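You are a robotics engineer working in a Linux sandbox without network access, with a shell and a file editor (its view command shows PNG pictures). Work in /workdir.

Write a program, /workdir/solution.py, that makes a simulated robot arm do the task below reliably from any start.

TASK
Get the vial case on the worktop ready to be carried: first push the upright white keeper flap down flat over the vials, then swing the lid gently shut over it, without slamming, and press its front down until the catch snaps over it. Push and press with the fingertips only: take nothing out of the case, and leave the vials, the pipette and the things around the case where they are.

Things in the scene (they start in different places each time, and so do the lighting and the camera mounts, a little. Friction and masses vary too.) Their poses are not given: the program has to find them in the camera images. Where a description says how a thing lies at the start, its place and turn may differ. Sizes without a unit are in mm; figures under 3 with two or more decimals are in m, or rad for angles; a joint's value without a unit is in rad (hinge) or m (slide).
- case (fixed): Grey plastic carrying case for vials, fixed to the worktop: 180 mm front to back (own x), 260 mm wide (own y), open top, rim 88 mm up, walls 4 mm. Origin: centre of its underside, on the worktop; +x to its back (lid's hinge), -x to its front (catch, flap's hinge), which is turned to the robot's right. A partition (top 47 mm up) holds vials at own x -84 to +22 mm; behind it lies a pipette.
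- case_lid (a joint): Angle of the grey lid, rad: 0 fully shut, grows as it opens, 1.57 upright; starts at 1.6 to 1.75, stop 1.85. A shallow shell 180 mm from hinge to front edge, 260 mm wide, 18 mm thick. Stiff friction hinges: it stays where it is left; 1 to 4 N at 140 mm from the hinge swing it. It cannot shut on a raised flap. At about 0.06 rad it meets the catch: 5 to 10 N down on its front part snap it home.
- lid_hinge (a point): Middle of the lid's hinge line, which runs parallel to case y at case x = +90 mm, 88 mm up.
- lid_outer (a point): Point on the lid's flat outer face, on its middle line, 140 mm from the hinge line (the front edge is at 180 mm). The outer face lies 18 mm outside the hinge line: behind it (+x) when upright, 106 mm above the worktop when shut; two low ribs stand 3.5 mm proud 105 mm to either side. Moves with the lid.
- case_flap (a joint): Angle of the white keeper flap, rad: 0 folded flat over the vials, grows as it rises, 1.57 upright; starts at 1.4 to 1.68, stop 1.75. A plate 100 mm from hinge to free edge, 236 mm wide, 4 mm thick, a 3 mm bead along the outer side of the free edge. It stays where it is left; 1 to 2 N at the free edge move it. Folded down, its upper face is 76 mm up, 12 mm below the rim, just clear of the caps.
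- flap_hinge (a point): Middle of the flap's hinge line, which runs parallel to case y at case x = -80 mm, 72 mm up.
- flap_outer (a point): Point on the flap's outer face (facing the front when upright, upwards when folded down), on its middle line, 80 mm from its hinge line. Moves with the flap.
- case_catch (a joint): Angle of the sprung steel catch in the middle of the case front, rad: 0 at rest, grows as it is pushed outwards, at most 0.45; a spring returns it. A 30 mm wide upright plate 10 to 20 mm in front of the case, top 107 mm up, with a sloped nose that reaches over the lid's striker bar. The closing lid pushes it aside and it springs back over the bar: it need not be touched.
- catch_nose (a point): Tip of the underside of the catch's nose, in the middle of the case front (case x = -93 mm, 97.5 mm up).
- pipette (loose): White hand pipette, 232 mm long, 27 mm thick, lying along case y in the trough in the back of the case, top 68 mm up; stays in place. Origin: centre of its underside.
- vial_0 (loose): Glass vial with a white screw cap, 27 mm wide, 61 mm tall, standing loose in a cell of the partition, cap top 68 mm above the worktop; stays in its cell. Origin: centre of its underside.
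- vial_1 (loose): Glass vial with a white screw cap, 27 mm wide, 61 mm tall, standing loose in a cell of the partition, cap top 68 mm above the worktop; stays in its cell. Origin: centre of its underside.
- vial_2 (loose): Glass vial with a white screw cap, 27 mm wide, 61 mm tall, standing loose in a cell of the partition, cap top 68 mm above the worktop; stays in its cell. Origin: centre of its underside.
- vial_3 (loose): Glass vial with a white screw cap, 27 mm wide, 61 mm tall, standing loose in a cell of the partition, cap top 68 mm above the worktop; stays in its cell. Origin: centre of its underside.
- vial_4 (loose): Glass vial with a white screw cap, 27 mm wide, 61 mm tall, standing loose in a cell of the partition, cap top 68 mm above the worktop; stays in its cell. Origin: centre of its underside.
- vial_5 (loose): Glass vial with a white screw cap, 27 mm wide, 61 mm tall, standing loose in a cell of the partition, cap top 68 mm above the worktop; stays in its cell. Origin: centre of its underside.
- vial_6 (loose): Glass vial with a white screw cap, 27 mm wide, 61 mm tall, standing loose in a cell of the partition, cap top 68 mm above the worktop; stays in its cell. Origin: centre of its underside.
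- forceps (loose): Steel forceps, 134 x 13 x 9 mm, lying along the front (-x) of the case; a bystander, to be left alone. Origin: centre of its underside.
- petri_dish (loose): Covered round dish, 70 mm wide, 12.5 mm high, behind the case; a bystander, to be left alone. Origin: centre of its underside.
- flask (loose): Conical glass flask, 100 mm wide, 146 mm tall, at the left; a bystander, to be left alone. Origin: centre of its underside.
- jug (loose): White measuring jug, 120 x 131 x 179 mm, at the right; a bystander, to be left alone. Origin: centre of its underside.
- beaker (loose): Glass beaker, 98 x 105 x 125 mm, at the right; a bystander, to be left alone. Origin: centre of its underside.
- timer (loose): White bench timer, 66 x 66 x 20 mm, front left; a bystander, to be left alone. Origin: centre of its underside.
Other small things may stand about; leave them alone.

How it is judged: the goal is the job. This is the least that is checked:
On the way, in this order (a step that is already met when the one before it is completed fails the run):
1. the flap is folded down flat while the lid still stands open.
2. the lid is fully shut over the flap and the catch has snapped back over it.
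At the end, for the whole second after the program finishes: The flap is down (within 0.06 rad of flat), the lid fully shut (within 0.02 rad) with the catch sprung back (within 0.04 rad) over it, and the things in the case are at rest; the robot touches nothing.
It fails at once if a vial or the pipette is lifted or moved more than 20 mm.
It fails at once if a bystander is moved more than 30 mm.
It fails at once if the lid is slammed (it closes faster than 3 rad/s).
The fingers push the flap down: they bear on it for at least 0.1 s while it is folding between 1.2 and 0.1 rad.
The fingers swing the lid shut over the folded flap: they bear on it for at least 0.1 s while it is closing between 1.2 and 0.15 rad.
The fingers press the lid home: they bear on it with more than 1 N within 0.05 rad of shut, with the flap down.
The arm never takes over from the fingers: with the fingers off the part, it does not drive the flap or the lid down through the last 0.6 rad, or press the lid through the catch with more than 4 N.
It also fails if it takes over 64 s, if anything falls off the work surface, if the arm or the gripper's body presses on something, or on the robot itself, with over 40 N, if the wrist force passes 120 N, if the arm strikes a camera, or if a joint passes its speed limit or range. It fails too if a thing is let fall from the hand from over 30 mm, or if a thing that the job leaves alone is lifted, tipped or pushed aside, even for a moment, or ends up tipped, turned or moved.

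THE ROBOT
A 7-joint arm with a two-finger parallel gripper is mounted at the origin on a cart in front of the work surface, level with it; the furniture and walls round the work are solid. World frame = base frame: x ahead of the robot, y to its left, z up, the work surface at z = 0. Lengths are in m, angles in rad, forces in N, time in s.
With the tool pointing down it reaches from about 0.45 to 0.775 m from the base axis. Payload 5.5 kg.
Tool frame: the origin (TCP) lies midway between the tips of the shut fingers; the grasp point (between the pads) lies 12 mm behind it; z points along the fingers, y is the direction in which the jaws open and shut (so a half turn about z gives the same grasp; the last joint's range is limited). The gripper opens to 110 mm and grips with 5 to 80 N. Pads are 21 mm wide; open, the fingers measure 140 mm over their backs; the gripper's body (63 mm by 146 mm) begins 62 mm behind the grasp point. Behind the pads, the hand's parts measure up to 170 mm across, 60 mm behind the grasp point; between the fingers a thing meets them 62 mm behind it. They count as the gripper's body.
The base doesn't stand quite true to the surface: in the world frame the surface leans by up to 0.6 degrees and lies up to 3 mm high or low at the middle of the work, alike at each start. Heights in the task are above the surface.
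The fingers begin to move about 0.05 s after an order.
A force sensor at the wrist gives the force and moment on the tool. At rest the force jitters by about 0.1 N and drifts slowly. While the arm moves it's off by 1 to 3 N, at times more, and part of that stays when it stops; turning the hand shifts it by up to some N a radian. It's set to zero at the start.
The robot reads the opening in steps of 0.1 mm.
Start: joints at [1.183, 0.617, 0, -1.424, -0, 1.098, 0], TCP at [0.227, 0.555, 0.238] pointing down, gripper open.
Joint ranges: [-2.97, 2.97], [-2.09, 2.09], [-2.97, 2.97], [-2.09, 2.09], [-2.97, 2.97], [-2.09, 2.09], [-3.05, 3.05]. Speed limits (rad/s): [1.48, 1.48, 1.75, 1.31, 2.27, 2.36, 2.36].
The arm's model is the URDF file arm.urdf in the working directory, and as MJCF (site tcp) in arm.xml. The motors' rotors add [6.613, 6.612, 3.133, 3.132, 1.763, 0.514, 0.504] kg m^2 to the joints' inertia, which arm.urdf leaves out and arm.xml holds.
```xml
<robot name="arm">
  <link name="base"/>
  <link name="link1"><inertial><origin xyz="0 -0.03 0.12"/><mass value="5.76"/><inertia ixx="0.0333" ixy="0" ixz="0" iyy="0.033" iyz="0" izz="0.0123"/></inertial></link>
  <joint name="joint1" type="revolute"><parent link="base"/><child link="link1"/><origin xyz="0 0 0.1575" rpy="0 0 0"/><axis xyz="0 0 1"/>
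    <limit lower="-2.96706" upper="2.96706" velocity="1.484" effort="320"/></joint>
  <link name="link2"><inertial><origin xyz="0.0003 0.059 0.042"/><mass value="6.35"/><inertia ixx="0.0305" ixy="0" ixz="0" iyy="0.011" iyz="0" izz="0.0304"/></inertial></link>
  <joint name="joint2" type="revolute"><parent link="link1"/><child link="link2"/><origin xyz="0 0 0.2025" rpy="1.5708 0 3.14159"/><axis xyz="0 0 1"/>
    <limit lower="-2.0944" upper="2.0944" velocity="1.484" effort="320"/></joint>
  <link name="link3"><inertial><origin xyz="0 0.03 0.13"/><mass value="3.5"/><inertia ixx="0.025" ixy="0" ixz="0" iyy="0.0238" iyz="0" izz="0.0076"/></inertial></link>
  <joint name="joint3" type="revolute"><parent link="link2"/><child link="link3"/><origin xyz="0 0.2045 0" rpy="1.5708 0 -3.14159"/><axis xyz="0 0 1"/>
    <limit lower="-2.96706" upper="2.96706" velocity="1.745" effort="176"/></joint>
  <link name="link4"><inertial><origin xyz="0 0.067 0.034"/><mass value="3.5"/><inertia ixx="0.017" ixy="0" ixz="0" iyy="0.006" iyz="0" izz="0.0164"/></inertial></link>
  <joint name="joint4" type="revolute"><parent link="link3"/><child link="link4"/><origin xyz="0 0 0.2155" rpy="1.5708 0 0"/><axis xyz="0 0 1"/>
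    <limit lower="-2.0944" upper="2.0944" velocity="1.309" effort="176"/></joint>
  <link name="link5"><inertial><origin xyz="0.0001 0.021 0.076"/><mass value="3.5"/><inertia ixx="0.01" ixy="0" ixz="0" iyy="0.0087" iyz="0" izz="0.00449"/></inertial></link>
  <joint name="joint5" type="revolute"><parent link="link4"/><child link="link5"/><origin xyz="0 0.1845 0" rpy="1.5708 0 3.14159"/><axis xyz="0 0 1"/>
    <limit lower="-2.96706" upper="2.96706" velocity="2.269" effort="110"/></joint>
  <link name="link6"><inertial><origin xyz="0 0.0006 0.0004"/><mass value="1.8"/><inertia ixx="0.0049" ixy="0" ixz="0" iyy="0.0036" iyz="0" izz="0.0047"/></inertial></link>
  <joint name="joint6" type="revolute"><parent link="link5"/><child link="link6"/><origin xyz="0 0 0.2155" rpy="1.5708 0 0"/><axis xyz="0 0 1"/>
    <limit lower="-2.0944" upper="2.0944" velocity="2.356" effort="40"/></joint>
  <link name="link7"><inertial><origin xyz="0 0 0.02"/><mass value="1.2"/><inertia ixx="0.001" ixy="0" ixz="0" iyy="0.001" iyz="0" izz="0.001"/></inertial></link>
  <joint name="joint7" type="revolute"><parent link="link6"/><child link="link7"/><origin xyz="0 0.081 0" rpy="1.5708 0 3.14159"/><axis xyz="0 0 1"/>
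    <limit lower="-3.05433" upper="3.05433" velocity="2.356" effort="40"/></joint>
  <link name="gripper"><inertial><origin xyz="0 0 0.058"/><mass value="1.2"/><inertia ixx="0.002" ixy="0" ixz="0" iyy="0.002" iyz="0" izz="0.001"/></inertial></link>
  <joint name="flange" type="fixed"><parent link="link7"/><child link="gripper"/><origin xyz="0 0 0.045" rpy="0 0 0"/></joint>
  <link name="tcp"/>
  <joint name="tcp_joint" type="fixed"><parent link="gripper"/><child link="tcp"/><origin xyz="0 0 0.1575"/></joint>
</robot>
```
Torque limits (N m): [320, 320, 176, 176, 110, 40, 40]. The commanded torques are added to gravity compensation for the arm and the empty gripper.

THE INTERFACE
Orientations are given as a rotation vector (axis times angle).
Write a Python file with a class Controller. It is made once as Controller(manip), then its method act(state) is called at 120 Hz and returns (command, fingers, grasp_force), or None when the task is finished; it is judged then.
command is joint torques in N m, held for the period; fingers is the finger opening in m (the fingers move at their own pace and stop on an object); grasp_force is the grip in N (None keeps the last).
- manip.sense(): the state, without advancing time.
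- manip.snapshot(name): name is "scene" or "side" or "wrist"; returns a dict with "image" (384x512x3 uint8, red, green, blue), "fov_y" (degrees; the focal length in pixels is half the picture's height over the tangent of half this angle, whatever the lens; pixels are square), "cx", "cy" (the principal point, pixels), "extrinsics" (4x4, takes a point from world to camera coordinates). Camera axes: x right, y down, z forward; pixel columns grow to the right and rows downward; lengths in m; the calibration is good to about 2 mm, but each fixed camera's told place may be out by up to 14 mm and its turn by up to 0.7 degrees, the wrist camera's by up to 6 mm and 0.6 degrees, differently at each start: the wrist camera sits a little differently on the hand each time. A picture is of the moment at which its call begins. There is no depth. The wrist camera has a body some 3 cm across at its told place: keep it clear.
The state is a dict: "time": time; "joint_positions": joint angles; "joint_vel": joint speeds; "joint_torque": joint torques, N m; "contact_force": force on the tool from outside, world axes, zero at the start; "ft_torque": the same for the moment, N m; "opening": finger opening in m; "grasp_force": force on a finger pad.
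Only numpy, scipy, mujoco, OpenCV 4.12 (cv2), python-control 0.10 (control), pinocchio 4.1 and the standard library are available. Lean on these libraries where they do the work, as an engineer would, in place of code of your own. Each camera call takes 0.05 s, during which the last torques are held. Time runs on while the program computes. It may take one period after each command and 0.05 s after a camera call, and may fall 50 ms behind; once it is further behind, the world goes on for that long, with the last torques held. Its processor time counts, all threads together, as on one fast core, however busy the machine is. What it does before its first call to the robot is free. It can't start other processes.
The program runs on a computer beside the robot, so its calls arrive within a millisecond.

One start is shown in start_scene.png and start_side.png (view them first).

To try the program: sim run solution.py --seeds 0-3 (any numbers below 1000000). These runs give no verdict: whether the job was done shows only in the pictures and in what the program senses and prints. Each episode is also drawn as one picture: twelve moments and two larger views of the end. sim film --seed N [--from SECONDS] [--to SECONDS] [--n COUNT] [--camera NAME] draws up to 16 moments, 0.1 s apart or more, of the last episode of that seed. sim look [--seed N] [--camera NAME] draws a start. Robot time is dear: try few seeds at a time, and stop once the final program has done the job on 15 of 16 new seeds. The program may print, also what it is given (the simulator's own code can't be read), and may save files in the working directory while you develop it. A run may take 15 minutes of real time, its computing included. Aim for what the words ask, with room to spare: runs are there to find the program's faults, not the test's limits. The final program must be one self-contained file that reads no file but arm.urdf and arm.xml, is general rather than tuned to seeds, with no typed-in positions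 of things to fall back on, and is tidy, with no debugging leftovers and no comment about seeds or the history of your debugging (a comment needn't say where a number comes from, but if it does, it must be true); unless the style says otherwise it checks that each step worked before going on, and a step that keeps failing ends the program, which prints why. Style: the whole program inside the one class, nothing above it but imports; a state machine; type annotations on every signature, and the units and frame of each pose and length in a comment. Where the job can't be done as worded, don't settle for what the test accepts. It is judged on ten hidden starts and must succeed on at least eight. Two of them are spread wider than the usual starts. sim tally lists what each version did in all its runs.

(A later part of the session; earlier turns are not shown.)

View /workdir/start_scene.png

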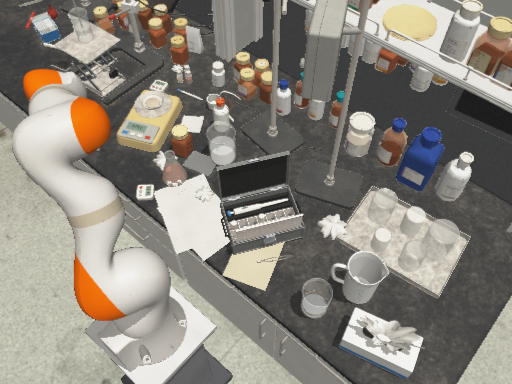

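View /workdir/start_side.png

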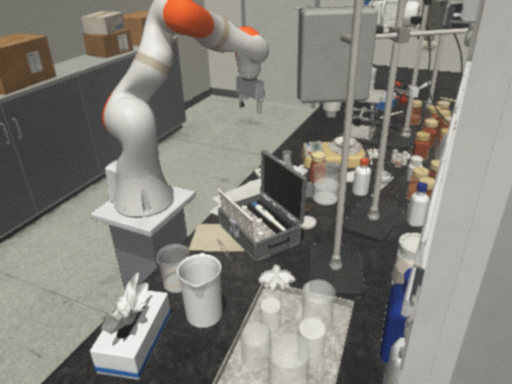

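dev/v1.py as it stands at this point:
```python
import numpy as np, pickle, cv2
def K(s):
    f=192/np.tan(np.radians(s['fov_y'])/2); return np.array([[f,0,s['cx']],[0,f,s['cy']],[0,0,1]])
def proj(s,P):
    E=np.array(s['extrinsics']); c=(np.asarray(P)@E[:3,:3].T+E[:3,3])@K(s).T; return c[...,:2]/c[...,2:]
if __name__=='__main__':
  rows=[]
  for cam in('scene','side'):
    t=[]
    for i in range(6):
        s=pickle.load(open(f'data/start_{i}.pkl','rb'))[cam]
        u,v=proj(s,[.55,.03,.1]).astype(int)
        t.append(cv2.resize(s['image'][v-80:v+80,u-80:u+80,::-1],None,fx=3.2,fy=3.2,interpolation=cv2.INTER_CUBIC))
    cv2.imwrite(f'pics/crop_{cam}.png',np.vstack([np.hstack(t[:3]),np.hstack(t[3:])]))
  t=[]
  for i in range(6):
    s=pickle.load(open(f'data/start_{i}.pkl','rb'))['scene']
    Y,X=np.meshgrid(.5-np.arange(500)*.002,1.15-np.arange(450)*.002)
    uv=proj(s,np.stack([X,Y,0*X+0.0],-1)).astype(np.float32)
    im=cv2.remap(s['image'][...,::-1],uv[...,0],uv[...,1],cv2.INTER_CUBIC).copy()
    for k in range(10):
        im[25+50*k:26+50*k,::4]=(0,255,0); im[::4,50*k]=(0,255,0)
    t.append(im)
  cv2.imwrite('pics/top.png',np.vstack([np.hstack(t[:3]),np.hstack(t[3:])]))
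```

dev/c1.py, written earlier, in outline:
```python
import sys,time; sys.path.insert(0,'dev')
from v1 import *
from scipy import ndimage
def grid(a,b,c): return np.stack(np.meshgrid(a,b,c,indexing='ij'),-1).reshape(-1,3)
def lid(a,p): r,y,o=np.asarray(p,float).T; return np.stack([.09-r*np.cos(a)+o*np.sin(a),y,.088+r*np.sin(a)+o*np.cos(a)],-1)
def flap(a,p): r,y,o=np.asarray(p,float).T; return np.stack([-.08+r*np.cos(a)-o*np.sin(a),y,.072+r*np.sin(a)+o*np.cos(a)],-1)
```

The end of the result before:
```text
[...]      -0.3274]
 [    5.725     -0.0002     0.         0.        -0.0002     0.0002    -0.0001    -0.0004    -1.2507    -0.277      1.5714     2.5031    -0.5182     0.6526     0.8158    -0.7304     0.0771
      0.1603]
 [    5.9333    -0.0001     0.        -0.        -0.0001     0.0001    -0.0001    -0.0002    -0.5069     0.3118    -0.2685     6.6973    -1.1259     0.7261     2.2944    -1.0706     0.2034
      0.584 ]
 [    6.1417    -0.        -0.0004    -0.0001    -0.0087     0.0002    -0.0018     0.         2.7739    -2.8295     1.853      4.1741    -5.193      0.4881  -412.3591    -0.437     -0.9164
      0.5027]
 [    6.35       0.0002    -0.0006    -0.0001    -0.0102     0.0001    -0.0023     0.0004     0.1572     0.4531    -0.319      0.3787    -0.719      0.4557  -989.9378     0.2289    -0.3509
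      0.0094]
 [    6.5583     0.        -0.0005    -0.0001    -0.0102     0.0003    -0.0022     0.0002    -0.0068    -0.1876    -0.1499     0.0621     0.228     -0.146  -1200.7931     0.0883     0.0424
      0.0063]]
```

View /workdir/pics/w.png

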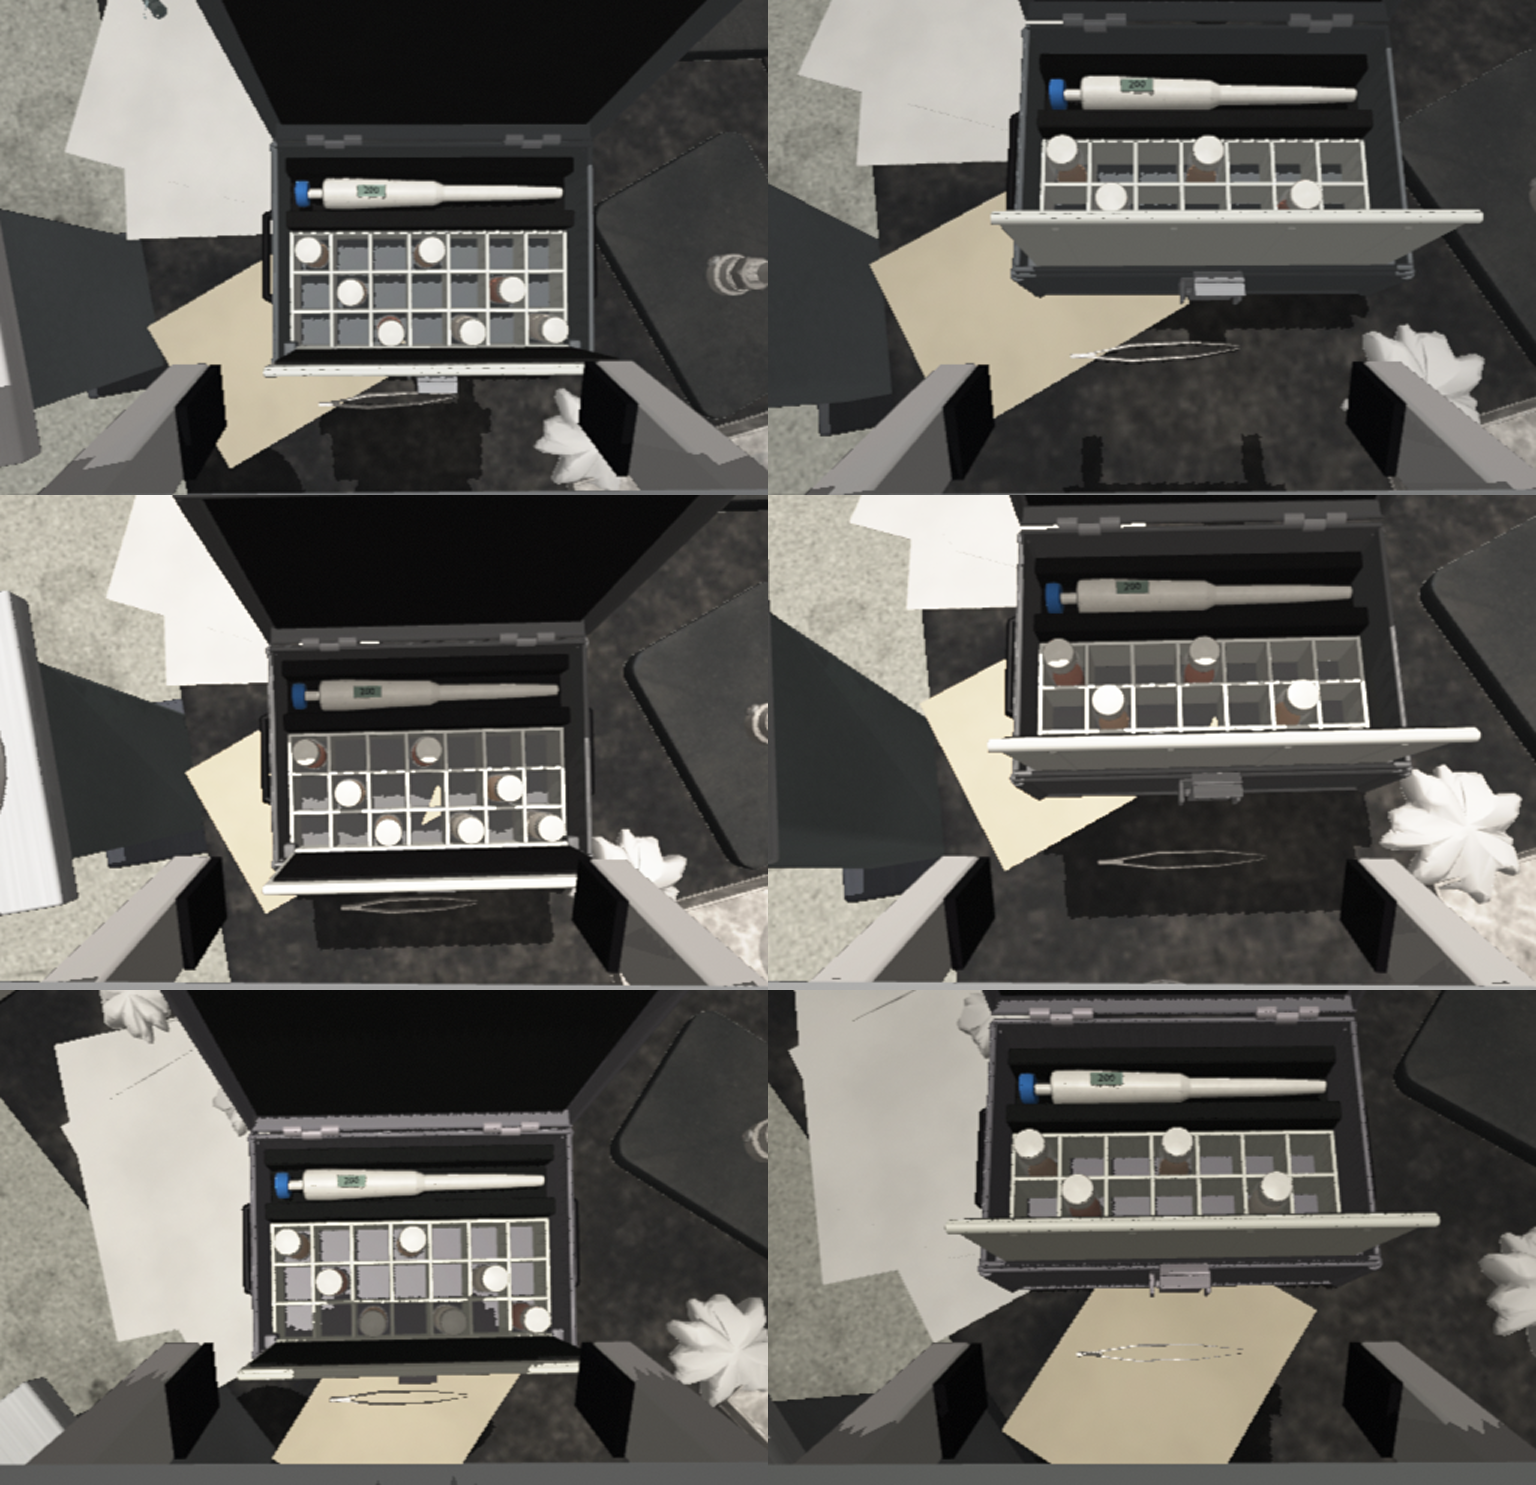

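```bash
cd /workdir; cat > dev/g1.py <<'E'
import sys; sys.path.insert(0,'dev')
from v1 import *
from scipy.signal import find_peaks
POSE={0:(.57,-.025,80),3:(.54,.03,52),2:(.53,-.065,80)}
def ridges(s):
    g=np.log(s['image'].astype(np.float32).mean(2)+10)
    return np.minimum(cv2.morphologyEx(g,cv2.MORPH_TOPHAT,np.ones((5,5))),.4)
def plan(s,im,x,y,a,m):
    X,Y=np.meshgrid(np.arange(-90-m,29+m)*1e-3,np.arange(-130-m,131+m)*1e-3,indexing='ij');c,n=np.cos(a),np.sin(a)
    uv=proj(s,np.stack([x+c*X-n*Y,y+n*X+c*Y,0*X+.047],-1)).astype(np.float32)
    return cv2.remap(im,uv,None,cv2.INTER_LINEAR)
def tpl(h):
    X,Y=np.meshgrid(np.arange(-90,29),np.arange(-130,131),indexing='ij')
    dx=abs(X[...,None]-np.linspace(-84,22,4)).min(-1);dy=abs(Y[...,None]-np.linspace(-h,h,8)).min(-1)
    return (np.exp(-np.minimum(dx,dy)**2/4.5)*(abs(Y)<h+3)*(abs(X+31)<56)).astype(np.float32)
o=[]
for i,(x,y,a) in POSE.items():
  for s in pickle.load(open(f'data/w_{i}.pkl','rb'))[0]:
    r=ridges(s);b=[]
    for da in np.arange(-6,6.1,.5):
      p=plan(s,r,x,y,np.radians(a+da),45)
      for h in range(118,127):
        R=cv2.matchTemplate(p,tpl(h),cv2.TM_CCOEFF_NORMED);_,v,_,l=cv2.minMaxLoc(R); R[max(0,l[1]-10):l[1]+10,max(0,l[0]-10):l[0]+10]=0; b.append((round(v,2),da,h,l[1]-45,l[0]-45,R.max()))
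    b=max(b);print(i,b); p=plan(s,r,x,y,np.radians(a+b[1]),20);o.append(p)
    print(find_peaks(p.mean(1),prominence=.08)[0]-110-b[3],find_peaks(p.mean(0),prominence=.08)[0]-150-b[4])
E
python dev/g1.py
```

```text
0 (0.76, np.float64(0.5), 122, -12, -3, np.float32(0.7083079))
[-80 -48 -14  21] [-145 -121  -87  -53  -18   17   52   87  122  137  145]
0 (0.54, np.float64(0.0), 121, -13, -3, np.float32(0.5280141))
[-14  21] [-121  -88  -52  -18   17   51   86  121  139]
3 (0.72, np.float64(1.0), 123, -12, 13, np.float32(0.6937903))
[-81 -48 -13  21] [-143 -122  -87  -52  -18   18   52   88  123]
3 (0.68, np.float64(1.0), 123, -12, 13, np.float32(0.6021756))
[-84 -51 -14  21] [-148 -122  -88  -53  -18   18   53   88  123]
2 (0.74, np.float64(1.5), 122, -16, -1, np.float32(0.67724454))
[-81 -48 -14  21] [-144 -121  -86  -52  -17   18   53   87  122  137]
2 (0.68, np.float64(1.5), 121, -17, -1, np.float32(0.6438587))
[-83 -48 -14  20] [-120  -86  -51  -17   18   52   87  121  138  145]
```

```bash
cd /workdir; cat > dev/g2.py <<'E'
import sys; sys.path.insert(0,'dev')
from c1 import *
POSE={0:(.57,-.025,80.5,-12,-3),3:(.54,.03,53,-12,13),2:(.53,-.065,81.5,-16,-1)}
rows=[]
for i,(x,y,a,dx,dy) in POSE.items():
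    R=cv2.Rodrigues(np.array([0,0,np.radians(a)]))[0]; t=np.array([x,y,0])+R@[dx/1e3,dy/1e3,0]
    d=pickle.load(open(f'data/start_{i}.pkl','rb')); w=pickle.load(open(f'data/w_{i}.pkl','rb'))[0][1]
    loops=[np.array([[-.09,-.13,.088],[.09,-.13,.088],[.09,.13,.088],[-.09,.13,.088]]),np.array([[-.09,-.13,0],[-.09,.13,0]]),lid(1.67,[[0,-.13,0],[.18,-.13,0],[.18,.13,0],[0,.13,0]]),flap(1.54,[[0,-.118,.004],[.1,-.118,.004],[.1,.118,.004],[0,.118,.004]]),np.array([[-.093,-.015,.0975],[-.093,.015,.0975],[-.11,.015,.107],[-.11,-.015,.107]])]
    r=[]
    for s,h in((d['scene'],64),(d['side'],64),(w,160)):
        c=proj(s,t+[0,0,.11]); k=256/h
        im=cv2.warpAffine(s['image'][...,::-1].copy(),np.array([[k,0,256-k*c[0]],[0,k,256-k*c[1]]]),(512,512),flags=cv2.INTER_CUBIC)
        for l in loops: cv2.polylines(im,[np.round((proj(s,l@R.T+t)-c)*k+256).astype(np.int32)],True,(0,255,0),1)
        r.append(im)
    rows.append(np.hstack(r))
cv2.imwrite('pics/o.png',np.vstack(rows))
E
python dev/g2.py
```

View /workdir/pics/o.png

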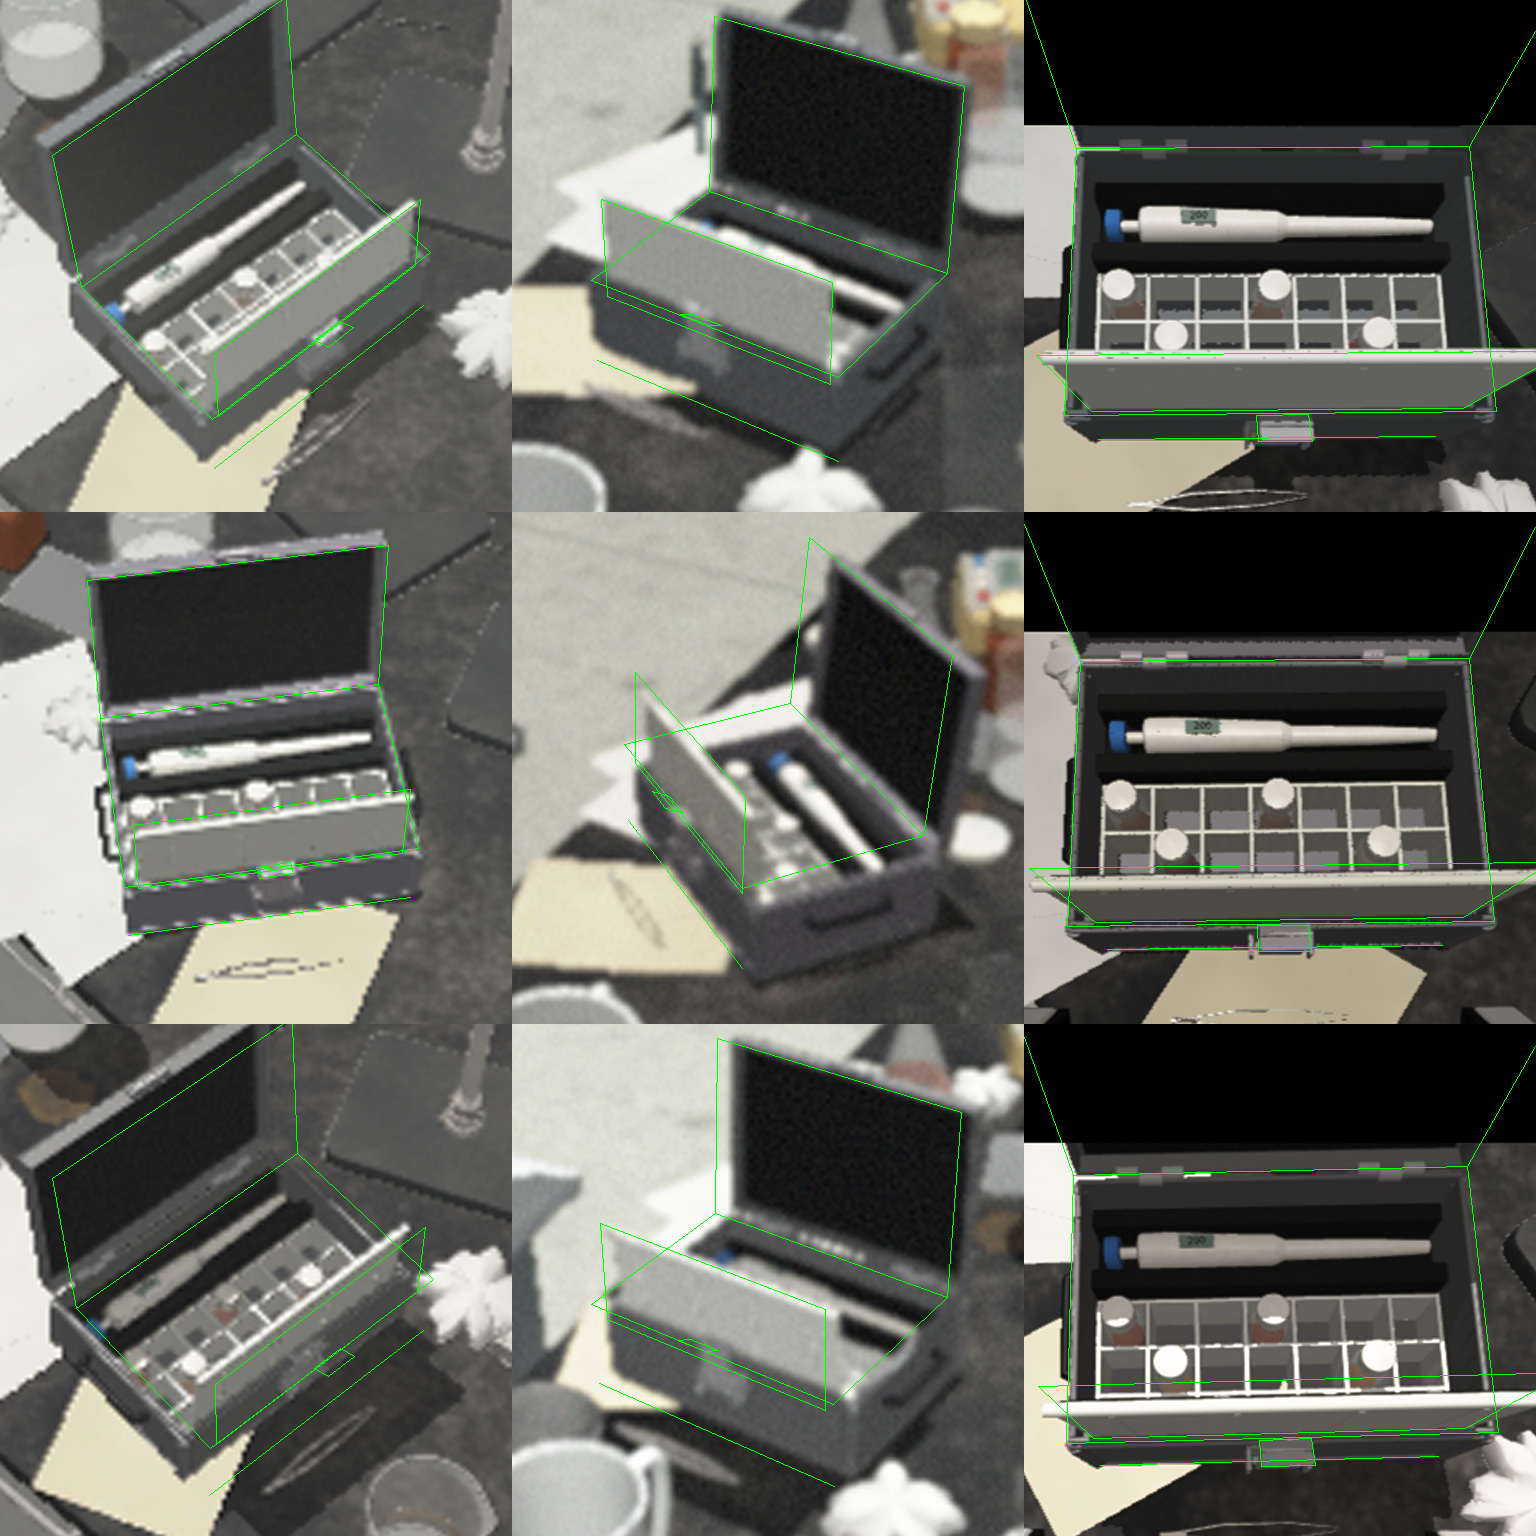

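```bash
cd /workdir; cat > solution.py <<'E'
from collections import Counter
from collections.abc import Generator
from enum import Enum, auto
from typing import Any

import cv2
import mujoco
import numpy as np
from scipy.interpolate import CubicSpline
from scipy.ndimage import maximum_filter
from scipy.spatial.transform import Rotation


class Controller:
    """Folds the keeper flap, swings the lid shut and presses it into its catch.

    Units: m, rad, N, s, unless a comment says otherwise.
    World frame: the robot's base; x ahead, y left, z up.
    Case frame: centre of the case's underside; x to the lid's hinge, z up.
    A case pose is (x, y, yaw) of the case frame in the world frame.
    A tip pose is (x, y, z, tilt) of the TCP in the case frame: the jaws lie along
    case y, and the fingers point down, turned towards case +x by the tilt.

    Each state is a generator that yields once per control period and returns the
    next state. A state whose check fails raises StepFailed and is tried again.
    """

    class State(Enum):
        FIND_CASE = auto()
        SURVEY = auto()
        FOLD_FLAP = auto()
        SWING_LID = auto()
        PRESS_LID = auto()
        DONE = auto()

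    class StepFailed(Exception):
        """A step did not work; the message says why."""

    Motion = Generator[None, None, Any]
    Step = Generator[None, None, State]
    MAX_TRIES = 3

    # Arm and servo.
    PERIOD = 1 / 120
    KP, KD, KI = 900.0, 55.0, 3000.0  # 1/s^2, 1/s, 1/s^3
    TORQUE_LIMITS = np.array([320, 320, 176, 176, 110, 40, 40])  # N m
    SPEED_LIMITS = np.array([1.48, 1.48, 1.75, 1.31, 2.27, 2.36, 2.36])  # rad/s
    SPEED_SHARE = 0.6  # of the speed limits
    RANGE_MARGIN = 0.03  # rad kept from the joint stops
    IK_JOINTS = [0, 1, 3, 4, 5, 6]  # the third joint is held, so the elbow stays up
    SHOULDER = np.array([0.0, 0.0, 0.36])  # m, world frame
    WRIST_TO_TCP = 0.2835  # m along tool z
    WRIST_NEAREST = 0.46  # m from the shoulder: nearer folds the elbow to its stop
    WRIST_FARTHEST = 0.52  # m from the base axis, preferred: clear of the bench's fittings
    TIP_HALF_WIDTH = 0.0105  # m along tool x
    OPEN = 0.11  # m between the pads
    GRIP = 30.0  # N

    # The case: m, case frame; hinges are (x, z), faces are m outside the hinge line.
    FLAP_HINGE, FLAP_FACE = (-0.080, 0.072), 0.004
    LID_HINGE, LID_FACE = (0.090, 0.088), 0.018
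    FLAP_UPRIGHT, LID_UPRIGHT = 1.54, 1.67  # rad, middle of the starting ranges
    PARTITION_TOP = 0.047
    PARTITION_X = np.linspace(-0.083, 0.021, 4)  # its walls
    PARTITION_Y = np.linspace(-0.122, 0.122, 8)

    # Strokes.
    TILT = 0.35  # rad: the fingertips lead, and the hand trails clear of the part
    TRAVEL_HEIGHT = 0.325  # m, case z of the TCP: above the open lid
    FLAP_RADIUS, LID_RADIUS = 0.070, 0.145  # m from the hinge to the fingertips
    MAX_SIDE_STEP = 0.08  # m along case y from the middle line
    FAST, STEADY, CREEP = 0.30, 0.08, 0.012  # m/s of the TCP
    BUMP_FORCE, FLAP_FORCE, LID_FORCE = 15.0, 7.0, 18.0  # N at which a move stops

    def __init__(self, manip: Any) -> None:
        cv2.setNumThreads(1)
        self.manip = manip
        self.model = mujoco.MjModel.from_xml_path("arm.xml")
        self.model.opt.gravity[:] = 0  # the robot compensates gravity itself
        self.model.opt.disableflags |= mujoco.mjtDisableBit.mjDSBL_CONSTRAINT
        self.data = mujoco.MjData(self.model)
        self.joints = np.array(manip.sense()["joint_positions"])  # rad, measured
        self.reference = (self.joints, np.zeros(7), np.zeros(7))  # rad, rad/s, rad/s^2
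        self.error_integral = np.zeros(7)  # rad s
        self.force = np.zeros(3)  # N, world axes, smoothed
        self.fingers = self.OPEN
        self.case = np.full(3, np.nan)  # case pose
        self.flap_height = np.nan  # m, world z of the TCP bearing on the folded flap
        self.machine = self._run()

    def act(self, state: dict[str, Any]) -> tuple[np.ndarray, float, float] | None:
        self.joints = np.array(state["joint_positions"])
        self.force = self.force + 0.3 * (np.array(state["contact_force"]) - self.force)
        try:
            next(self.machine)
        except StopIteration:
            return None
        return self._servo(np.array(state["joint_vel"])), self.fingers, self.GRIP

    # ---------------------------------------------------------- state machine

    def _run(self) -> Motion:
        steps = {
            self.State.FIND_CASE: self._find_case,
            self.State.SURVEY: self._survey,
            self.State.FOLD_FLAP: self._fold_flap,
            self.State.SWING_LID: self._swing_lid,
            self.State.PRESS_LID: self._press_lid,
        }
        state, failures = self.State.FIND_CASE, Counter()
        while state is not self.State.DONE:
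            try:
                state = yield from steps[state]()
            except self.StepFailed as reason:
                failures[state] += 1
                print(f"{state.name} failed, try {failures[state]}: {reason}")
                if failures[state] == self.MAX_TRIES:
                    print(f"Giving up, the case is not ready to carry: {reason}")
                    return
        print("The flap is down and the lid is latched.")

    def _find_case(self) -> Step:
        """Finds the case to a few cm: the pose that both fixed cameras support."""
        xs = np.arange(0.35, 0.80, 0.01)  # m, world: the worktop within reach
        ys = np.arange(-0.35, 0.35, 0.01)
        yaws = np.radians(np.arange(10, 171, 4))  # the front faces the robot's right
        origins = self._lattice(xs, ys, [0.0])
        pictures = []
        for camera in ("scene", "side"):
            pictures.append((yield from self._picture(camera)))
        scores = np.zeros((len(pictures), len(xs), len(ys), len(yaws)), np.float32)
        for score, (image, projection) in zip(scores, pictures):
            image = cv2.GaussianBlur(image, (0, 0), 1.0)
            for k, yaw in enumerate(yaws):
                score[..., k].flat = self._match_open_case(image, projection, origins, yaw)
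                yield
        # Each camera is allowed its own calibration error of a few lattice steps.
        support = maximum_filter(scores, (1, 7, 7, 3))
        poses, matches = [], []
        for both in (scores + support[::-1]) / 2:
            i, j, k = np.unravel_index(both.argmax(), both.shape)
            poses.append((xs[i], ys[j], yaws[k]))
            matches.append(both[i, j, k])
        if min(matches) < 0.7:
            raise self.StepFailed(f"no open case in view (match {min(matches):.2f})")
        self.case = np.mean(poses, axis=0)
        return self.State.SURVEY

    def _survey(self) -> Step:
        """Refines the case pose from the partition, seen from above."""
        yield from self._rise(self.TRAVEL_HEIGHT)
        yield from self._move(self._overlook(), self.FAST)
        pose, match = yield from self._match_partition()
        if match < 0.45:
            raise self.StepFailed(f"the partition is not in view (match {match:.2f})")
        self.case = pose
        return self.State.FOLD_FLAP

    def _fold_flap(self) -> Step:
        """Comes down in front of the flap and pushes it over until it is on its stop."""
        self.fingers = 0.0
        # Tip poses.
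        above = [-0.135, 0.0, 0.22, self.TILT]
        before = [-0.135, 0.0, 0.14, self.TILT]
        arc = [
            [*self._on_flap(angle, [self.FLAP_RADIUS, 0.0, self._standoff(angle, self.FLAP_FACE)]), self.TILT]
            for angle in np.linspace(1.68, 0.16, 12)
        ]
        path = self._side_step([above, *np.linspace(before, arc[0], 4)[:-1], *arc])
        yield from self._move(path[:1], self.FAST)
        yield from self._move(path[1:2], self.STEADY)
        unloaded = yield from self._tare()
        try:
            yield from self._move(path[2:], self.STEADY)
            flat = self.FLAP_HINGE[1] + self._standoff(0.0, self.FLAP_FACE)  # m, case z
            self.flap_height = yield from self._press(flat - 0.008, self.FLAP_FORCE, unloaded)
        except self.StepFailed:
            yield from self._rise(above[2])
            raise
        yield from self._rise(0.13)
        self.fingers = self.OPEN
        yield from self._move(self._overlook(), self.FAST)
        if self.flap_height > flat + 0.007:
            raise self.StepFailed(f"the flap stopped {1e3 * (self.flap_height - flat):.0f} mm high")
        _, match = yield from self._match_partition()
        if match > 0.45:
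            raise self.StepFailed("the flap does not cover the vials")
        return self.State.SWING_LID

    def _swing_lid(self) -> Step:
        """Comes down behind the lid and leads it round to just above the catch."""
        self.fingers = 0.0
        # Tip poses.
        above = [0.185, 0.0, self.TRAVEL_HEIGHT, -self.TILT]
        behind = [0.185, 0.0, 0.225, -self.TILT]
        arc = [
            [*self._on_lid(angle, [self.LID_RADIUS, 0.0, self._standoff(angle, self.LID_FACE)]), -self.TILT]
            for angle in np.linspace(1.75, 0.13, 18)
        ]
        path = self._side_step([above, *np.linspace(behind, arc[0], 4)[:-1], *arc])
        yield from self._rise(self.TRAVEL_HEIGHT)
        yield from self._move(self._line(path[0]), self.FAST)
        yield from self._move(path[1:2], self.STEADY)
        yield from self._move(path[2:], self.STEADY)
        contrast = yield from self._flap_edge_contrast()
        if contrast > 0.7:
            raise self.StepFailed("the lid does not cover the flap")
        return self.State.PRESS_LID

    def _press_lid(self) -> Step:
        """Presses the lid home behind the catch, then lets go."""
        shut = self.flap_height + self.LID_HINGE[1] + self.LID_FACE - self.FLAP_HINGE[1] - self.FLAP_FACE
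        over = [self.LID_HINGE[0] - self.LID_RADIUS, 0.0, shut + 0.03, -self.TILT]  # tip pose
        yield from self._rise(over[2])
        yield from self._move(self._line(over), self.STEADY)
        unloaded = yield from self._tare()
        height = yield from self._press(shut - 0.008, self.LID_FORCE, unloaded)
        yield from self._rise(0.16)
        self.fingers = self.OPEN
        yield from self._move(self._line([-0.16, 0.0, 0.17, 0.0]), self.FAST)
        yield from self._picture("wrist")
        if height > shut + 0.002:
            raise self.StepFailed(f"the lid stopped {1e3 * (height - shut):.1f} mm high")
        return self.State.DONE

    # ---------------------------------------------------------------- geometry

    @staticmethod
    def _lattice(*axes: Any) -> np.ndarray:
        """Every combination of the three coordinate lists, one point to a row."""
        return np.stack(np.meshgrid(*axes, indexing="ij"), axis=-1).reshape(-1, 3)

    @staticmethod
    def _to_world(case: Any, points: np.ndarray) -> np.ndarray:
        """Takes points (m) from the case frame to the world frame, given a case pose."""
        return Rotation.from_euler("z", case[2]).apply(points) + [case[0], case[1], 0.0]

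    def _on_flap(self, angle: float, points: Any) -> np.ndarray:
        """Takes (from the hinge, along it, outwards) in m on the flap to the case frame."""
        turned = Rotation.from_euler("y", -angle).apply(points)
        return turned + [self.FLAP_HINGE[0], 0.0, self.FLAP_HINGE[1]]

    def _on_lid(self, angle: float, points: Any) -> np.ndarray:
        """Takes (from the hinge, along it, outwards) in m on the lid to the case frame."""
        turned = Rotation.from_euler("y", angle).apply(np.multiply(points, [-1, 1, 1]))
        return turned + [self.LID_HINGE[0], 0.0, self.LID_HINGE[1]]

    def _standoff(self, angle: float, face: float) -> float:
        """How far outwards (m) of the hinge line the TCP is when the tip's edge is on a face."""
        return face + self.TIP_HALF_WIDTH * abs(np.sin(angle - self.TILT))

    def _side_step(self, tips: Any) -> np.ndarray:
        """Shifts tip poses along the hinges to keep the wrist neither cramped nor far out."""
        tips = np.array(tips)
        tilts = tips[:, 3]
        wrists = tips[:, :3] + self.WRIST_TO_TCP * np.c_[-np.sin(tilts), 0 * tilts, np.cos(tilts)]
        shifts = np.linspace(-self.MAX_SIDE_STEP, self.MAX_SIDE_STEP, 17)  # m, case y
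        costs = []
        for shift in shifts:
            world = self._to_world(self.case, wrists + [0.0, shift, 0.0])
            cramped = self.WRIST_NEAREST - np.linalg.norm(world - self.SHOULDER, axis=1).min()
            far_out = np.linalg.norm(world[:, :2], axis=1).max() - self.WRIST_FARTHEST
            costs.append(20 * max(cramped, 0.0) + 3 * max(far_out, 0.0) + abs(shift))
        return tips + [0.0, shifts[np.argmin(costs)], 0.0, 0.0]

    def _overlook(self) -> np.ndarray:
        """The one tip pose from which the wrist camera looks down into the case."""
        return self._side_step([[-0.08, 0.0, self.TRAVEL_HEIGHT, 0.26]])

    def _tip(self) -> np.ndarray:
        """The commanded tip pose."""
        position, axes = self._forward(self.reference[0])
        to_case = Rotation.from_euler("z", -self.case[2])
        along = to_case.apply(axes[:, 2])
        return np.r_[to_case.apply(position - [*self.case[:2], 0.0]), np.arctan2(along[0], -along[2])]

    def _line(self, tip: Any) -> np.ndarray:
        """Tip poses on the straight line from the commanded one to the given one."""
        return np.linspace(self._tip(), tip, 7)[1:]

    # -------------------------------------------------------------- perception

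    def _picture(self, camera: str) -> Motion:
        """Returns log brightness and the 3x4 matrix from world (m) to pixels, at rest."""
        yield from self._hold(0.15)
        shot = self.manip.snapshot(camera)
        grey = cv2.cvtColor(np.asarray(shot["image"]), cv2.COLOR_RGB2GRAY).astype(np.float32)
        focal = grey.shape[0] / 2 / np.tan(np.radians(shot["fov_y"]) / 2)  # pixels
        lens = np.array([[focal, 0, shot["cx"]], [0, focal, shot["cy"]], [0, 0, 1]])
        return np.log(grey + 10), lens @ np.array(shot["extrinsics"])[:3]

    def _match_open_case(
        self, image: np.ndarray, projection: np.ndarray, origins: np.ndarray, yaw: float
    ) -> np.ndarray:
        """Correlates the picture with the open case's shades at each origin (m, world)."""
        across = np.linspace(-0.108, 0.108, 7)  # m, case y
        up_lid = np.linspace(0.025, 0.155, 5)  # m from the hinge
        patches = [  # (points in m in the case frame, shade from black -1 to white 1)
            (self._on_lid(self.LID_UPRIGHT, self._lattice(up_lid, across, [0.010])), -1.0),  # liner
            (self._on_lid(self.LID_UPRIGHT, self._lattice([0.18], across, [0.008])), 0.3),  # front edge
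            (self._on_lid(self.LID_UPRIGHT, self._lattice(up_lid, [-0.13, 0.13], [0.004])), 0.0),  # sides
            (self._on_lid(self.LID_UPRIGHT, self._lattice([0.0], across, [0.0])), 0.0),  # hinge
            (self._on_flap(self.FLAP_UPRIGHT, self._lattice([0.04, 0.065, 0.09], across, [0.004])), 1.0),
            (self._lattice([-0.09], across[across != 0], [0.03, 0.065]), -0.1),  # front wall
        ]
        points = self._to_world((0.0, 0.0, yaw), np.vstack([patch for patch, _ in patches]))
        shades = np.concatenate([np.full(len(patch), shade, np.float32) for patch, shade in patches])
        shades -= shades.mean()
        anchors = (origins @ projection[:, :3].T + projection[:, 3]).astype(np.float32)
        offsets = (points @ projection[:, :3].T).astype(np.float32)
        u, v, depth = (np.add.outer(anchors[:, k], offsets[:, k]) for k in range(3))
        seen = cv2.remap(image, u / depth, v / depth, cv2.INTER_LINEAR)
        seen -= seen.mean(axis=1, keepdims=True)
        return seen @ shades / np.linalg.norm(shades) / (np.linalg.norm(seen, axis=1) + 0.5)

    def _plan_view(
        self, image: np.ndarray, projection: np.ndarray, case: np.ndarray, xs: np.ndarray, ys: np.ndarray, z: float
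    ) -> np.ndarray:
        """Resamples a picture on evenly spaced xs (rows) and ys at height z (m, case frame)."""
        corner, next_column, next_row = self._to_world(
            case, np.array([[xs[0], ys[0], z], [xs[0], ys[1], z], [xs[1], ys[0], z]])
        )
        plane = np.vstack([np.c_[next_column - corner, next_row - corner, corner], [0, 0, 1]])
        flags = cv2.INTER_LINEAR | cv2.WARP_INVERSE_MAP
        return cv2.warpPerspective(
            image, projection @ plane, (len(ys), len(xs)), flags=flags, borderMode=cv2.BORDER_REPLICATE
        )

    def _match_partition(self) -> Motion:
        """Returns the case pose that fits the partition's white walls, and their correlation."""
        image, projection = yield from self._picture("wrist")
        ridges = np.minimum(cv2.morphologyEx(image, cv2.MORPH_TOPHAT, np.ones((5, 5), np.uint8)), 0.4)
        pitch, slack = 0.0015, 30  # m per sample; samples searched either way
        xs, ys = np.arange(-90, 88) * pitch, np.arange(-117, 118) * pitch  # m, case frame
        x, y = np.meshgrid(xs[slack:-slack], ys[slack:-slack], indexing="ij")
        to_wall = np.minimum(abs(x[..., None] - self.PARTITION_X).min(-1), abs(y[..., None] - self.PARTITION_Y).min(-1))
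        cells = (abs(x + 0.031) < 0.055) & (abs(y) < 0.125)
        walls = (cells * np.exp(-((to_wall / 0.002) ** 2))).astype(np.float32)
        # The walls repeat; the pale cells and pipette in the dark case say which is which.
        pale = (cells | (abs(x - 0.056) < 0.009) & (abs(y) < 0.11)).astype(np.float32)
        best_score, best = -np.inf, None
        for turn in np.radians(np.arange(-8.0, 8.1, 0.8)):
            case = self.case + [0.0, 0.0, turn]
            wall_match, pale_match = (
                cv2.matchTemplate(
                    self._plan_view(source, projection, case, xs, ys, self.PARTITION_TOP), pattern, cv2.TM_CCOEFF_NORMED
                )
                for source, pattern in ((ridges, walls), (image, pale))
            )
            _, score, _, (column, row) = cv2.minMaxLoc(wall_match + pale_match)
            if score > best_score:
                origin = self._to_world(case, pitch * np.array([row - slack, column - slack, 0]))
                best_score, best = score, (np.r_[origin[:2], case[2]], wall_match[row, column])
            yield
        return best

    def _flap_edge_contrast(self) -> Motion:
        """Returns the log brightness step from the folded flap to the black trough behind it."""
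        image, projection = yield from self._picture("wrist")
        xs, ys = np.linspace(-0.005, 0.045, 26), np.linspace(-0.09, 0.09, 46)  # m, case frame
        view = self._plan_view(image, projection, self.case, xs, ys, self.FLAP_HINGE[1] + self.FLAP_FACE)
        profile = np.median(view, axis=1)
        return np.median(profile[xs < 0.01]) - profile[xs > 0.015].min()

    # ------------------------------------------------------------------ motion

    def _servo(self, speeds: np.ndarray) -> np.ndarray:
        """Computed-torque tracking of the joint reference; returns N m."""
        position, velocity, acceleration = self.reference
        error = position - self.joints
        self.error_integral = np.clip(self.error_integral + error * self.PERIOD, -1e-3, 1e-3)
        self.data.qpos[:], self.data.qvel[:] = self.joints, speeds
        self.data.qacc[:] = acceleration + self.KP * error + self.KD * (velocity - speeds) + self.KI * self.error_integral
        mujoco.mj_inverse(self.model, self.data)
        return np.clip(self.data.qfrc_inverse, -self.TORQUE_LIMITS, self.TORQUE_LIMITS)

    def _forward(self, joints: np.ndarray) -> tuple[np.ndarray, np.ndarray]:
        """The TCP's position (m) and rotation matrix in the world frame."""
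        self.data.qpos[:] = joints
        mujoco.mj_kinematics(self.model, self.data)
        tcp = self.data.site("tcp")
        return tcp.xpos.copy(), tcp.xmat.reshape(3, 3).copy()

    def _inverse(self, tip: np.ndarray, guess: np.ndarray) -> np.ndarray:
        """The joint angles near a guess that give a tip pose."""
        goal = self._to_world(self.case, tip[:3])  # m, world
        goal_axes = Rotation.from_euler("ZY", [self.case[2], np.pi - tip[3]]).as_matrix()
        joints, jacobian = guess.copy(), np.zeros((6, 7))
        for _ in range(50):
            position, axes = self._forward(joints)
            error = np.r_[goal - position, Rotation.from_matrix(goal_axes @ axes.T).as_rotvec()]
            if np.linalg.norm(error) < 1e-5:
                if np.all(abs(joints) < self.model.jnt_range[:, 1] - self.RANGE_MARGIN):
                    return joints
                break
            mujoco.mj_comPos(self.model, self.data)
            mujoco.mj_jacSite(self.model, self.data, jacobian[:3], jacobian[3:], self.model.site("tcp").id)
            step = np.linalg.lstsq(jacobian[:, self.IK_JOINTS], error, rcond=1e-4)[0]
            joints[self.IK_JOINTS] += step / max(1.0, abs(step).max() / 0.3)
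        raise self.StepFailed(f"the arm cannot reach {goal.round(3)} m (world)")

    def _plan(self, tips: np.ndarray, speed: float) -> list[tuple[np.ndarray, np.ndarray, np.ndarray]]:
        """Joint references, one a period, from rest to rest through tip poses at a speed (m/s)."""
        knots, times = [self.reference[0]], [0.0]
        for tip in tips:
            knots.append(self._inverse(tip, knots[-1]))
            length = np.linalg.norm(self._forward(knots[-1])[0] - self._forward(knots[-2])[0])  # m
            turning = np.max(abs(knots[-1] - knots[-2]) / (self.SPEED_SHARE * self.SPEED_LIMITS))  # s
            times.append(times[-1] + max(length / speed, turning, self.PERIOD))
        ramp = np.hanning(round((0.2 + speed) / self.PERIOD))  # faster moves ramp for longer
        clock = np.cumsum(np.convolve(np.ones(int(np.ceil(times[-1] / self.PERIOD))), ramp))
        positions = CubicSpline(times, knots, bc_type="natural")(clock * times[-1] / clock[-1])
        velocities = np.gradient(positions, self.PERIOD, axis=0)
        return list(zip(positions, velocities, np.gradient(velocities, self.PERIOD, axis=0)))

    def _hold(self, seconds: float) -> Motion:
        """Keeps the arm still."""
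        self.reference = (self.reference[0], np.zeros(7), np.zeros(7))
        for _ in range(round(seconds / self.PERIOD)):
            yield

    def _tare(self) -> Motion:
        """Returns the force reading (N, world axes) of the free hand at rest."""
        yield from self._hold(0.25)
        return self.force

    def _move(self, tips: np.ndarray, speed: float) -> Motion:
        """Moves through tip poses at a speed (m/s); stops if the hand is obstructed."""
        allowed = np.linalg.norm(self.force) + self.BUMP_FORCE
        for reference in self._plan(tips, speed):
            self.reference = reference
            yield
            if np.linalg.norm(self.force) > allowed:
                yield from self._hold(0.1)
                raise self.StepFailed("the hand met an obstruction")
        yield from self._hold(0.05)

    def _rise(self, height: float) -> Motion:
        """Lifts the TCP straight up to a height (m, case z)."""
        x, y, z, tilt = self._tip()
        if z < height - 0.001:
            yield from self._move(self._line([x, y, height, tilt]), self.FAST)

    def _press(self, floor: float, force: float, unloaded: np.ndarray) -> Motion:
        """Creeps down, no lower than floor, until it bears with a force; returns the TCP's z (m, world)."""
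        x, y, _, tilt = self._tip()
        for reference in self._plan(self._line([x, y, floor, tilt]), self.CREEP):
            self.reference = reference
            yield
            if self.force[2] - unloaded[2] > force:
                yield from self._hold(0.3)
                return self._forward(self.joints)[0][2]
        raise self.StepFailed("the fingertips found nothing firm to press on")
E
cat > dev/logged.py <<'E'
import sys; sys.path.insert(0,'/workdir')
import numpy as np, pickle, solution
class Controller(solution.Controller):
    def __init__(s,m):
        s.shots=[];s.log=[];s.t=0
        class W:
            sense=staticmethod(m.sense)
            @staticmethod
            def snapshot(n):
                r=m.snapshot(n); s.shots.append((n,s.t,s.case.copy(),r)); return r
        super().__init__(W)
        for n in ('_find_case','_survey','_fold_flap','_swing_lid','_press_lid','_match_partition','_flap_edge_contrast','_press','_catch_gap','_catch_offset'):
            if hasattr(s,n): s.wrap(n)
    def wrap(s,n):
        f=getattr(s,n)
        def g(*a):
            r=yield from f(*a); print(f'{s.t:.2f}',n,r,s.case.round(3) if n=='_find_case' else ''); return r
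        setattr(s,n,g)
    def act(s,st):
        s.t=st['time']; r=super().act(st)
        s.log.append(np.r_[s.t,s._forward(s.joints)[0],st['contact_force'],s.joints,st['opening']])
        if r is None:
            h=int(abs(s.shots[0][3]['extrinsics'][0][3])*1e7)%100000; print('id',h)
            pickle.dump((s.shots,np.array(s.log),s.case),open(f'/workdir/data/r_{h}.pkl','wb'))
        return r
E
sim run dev/logged.py --seeds 0
```

```text
seed 0: ran (29.28 s)
  peaks (forces smoothed over 0.04 s; joint_speed as a share of its limit): {'wrist_N': 20.46, 'joint_speed': 0.6}
  printed:
    1.08 _find_case State.SURVEY [ 0.57  -0.035  1.361]
    5.30 _match_partition (array([ 0.57122884, -0.03672915,  1.40324472]), np.float32(0.7609627)) 
    5.30 _survey State.FOLD_FLAP 
    11.40 _press 0.07763018917884318 
    13.74 _match_partition (array([ 0.57591598, -0.03600061,  1.40324472]), np.float32(0.17603749)) 
    13.74 _fold_flap State.SWING_LID 
    20.86 _flap_edge_contrast -0.0016450882 
    20.86 _swing_lid State.PRESS_LID 
    26.08 _press 0.10689081777153403 
    27.93 _press_lid State.DONE 
    The flap is down and the lid is latched.
    id 23907
seed 0 drawn, picture: /workdir/pics/film_10_0.png
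1 run
```

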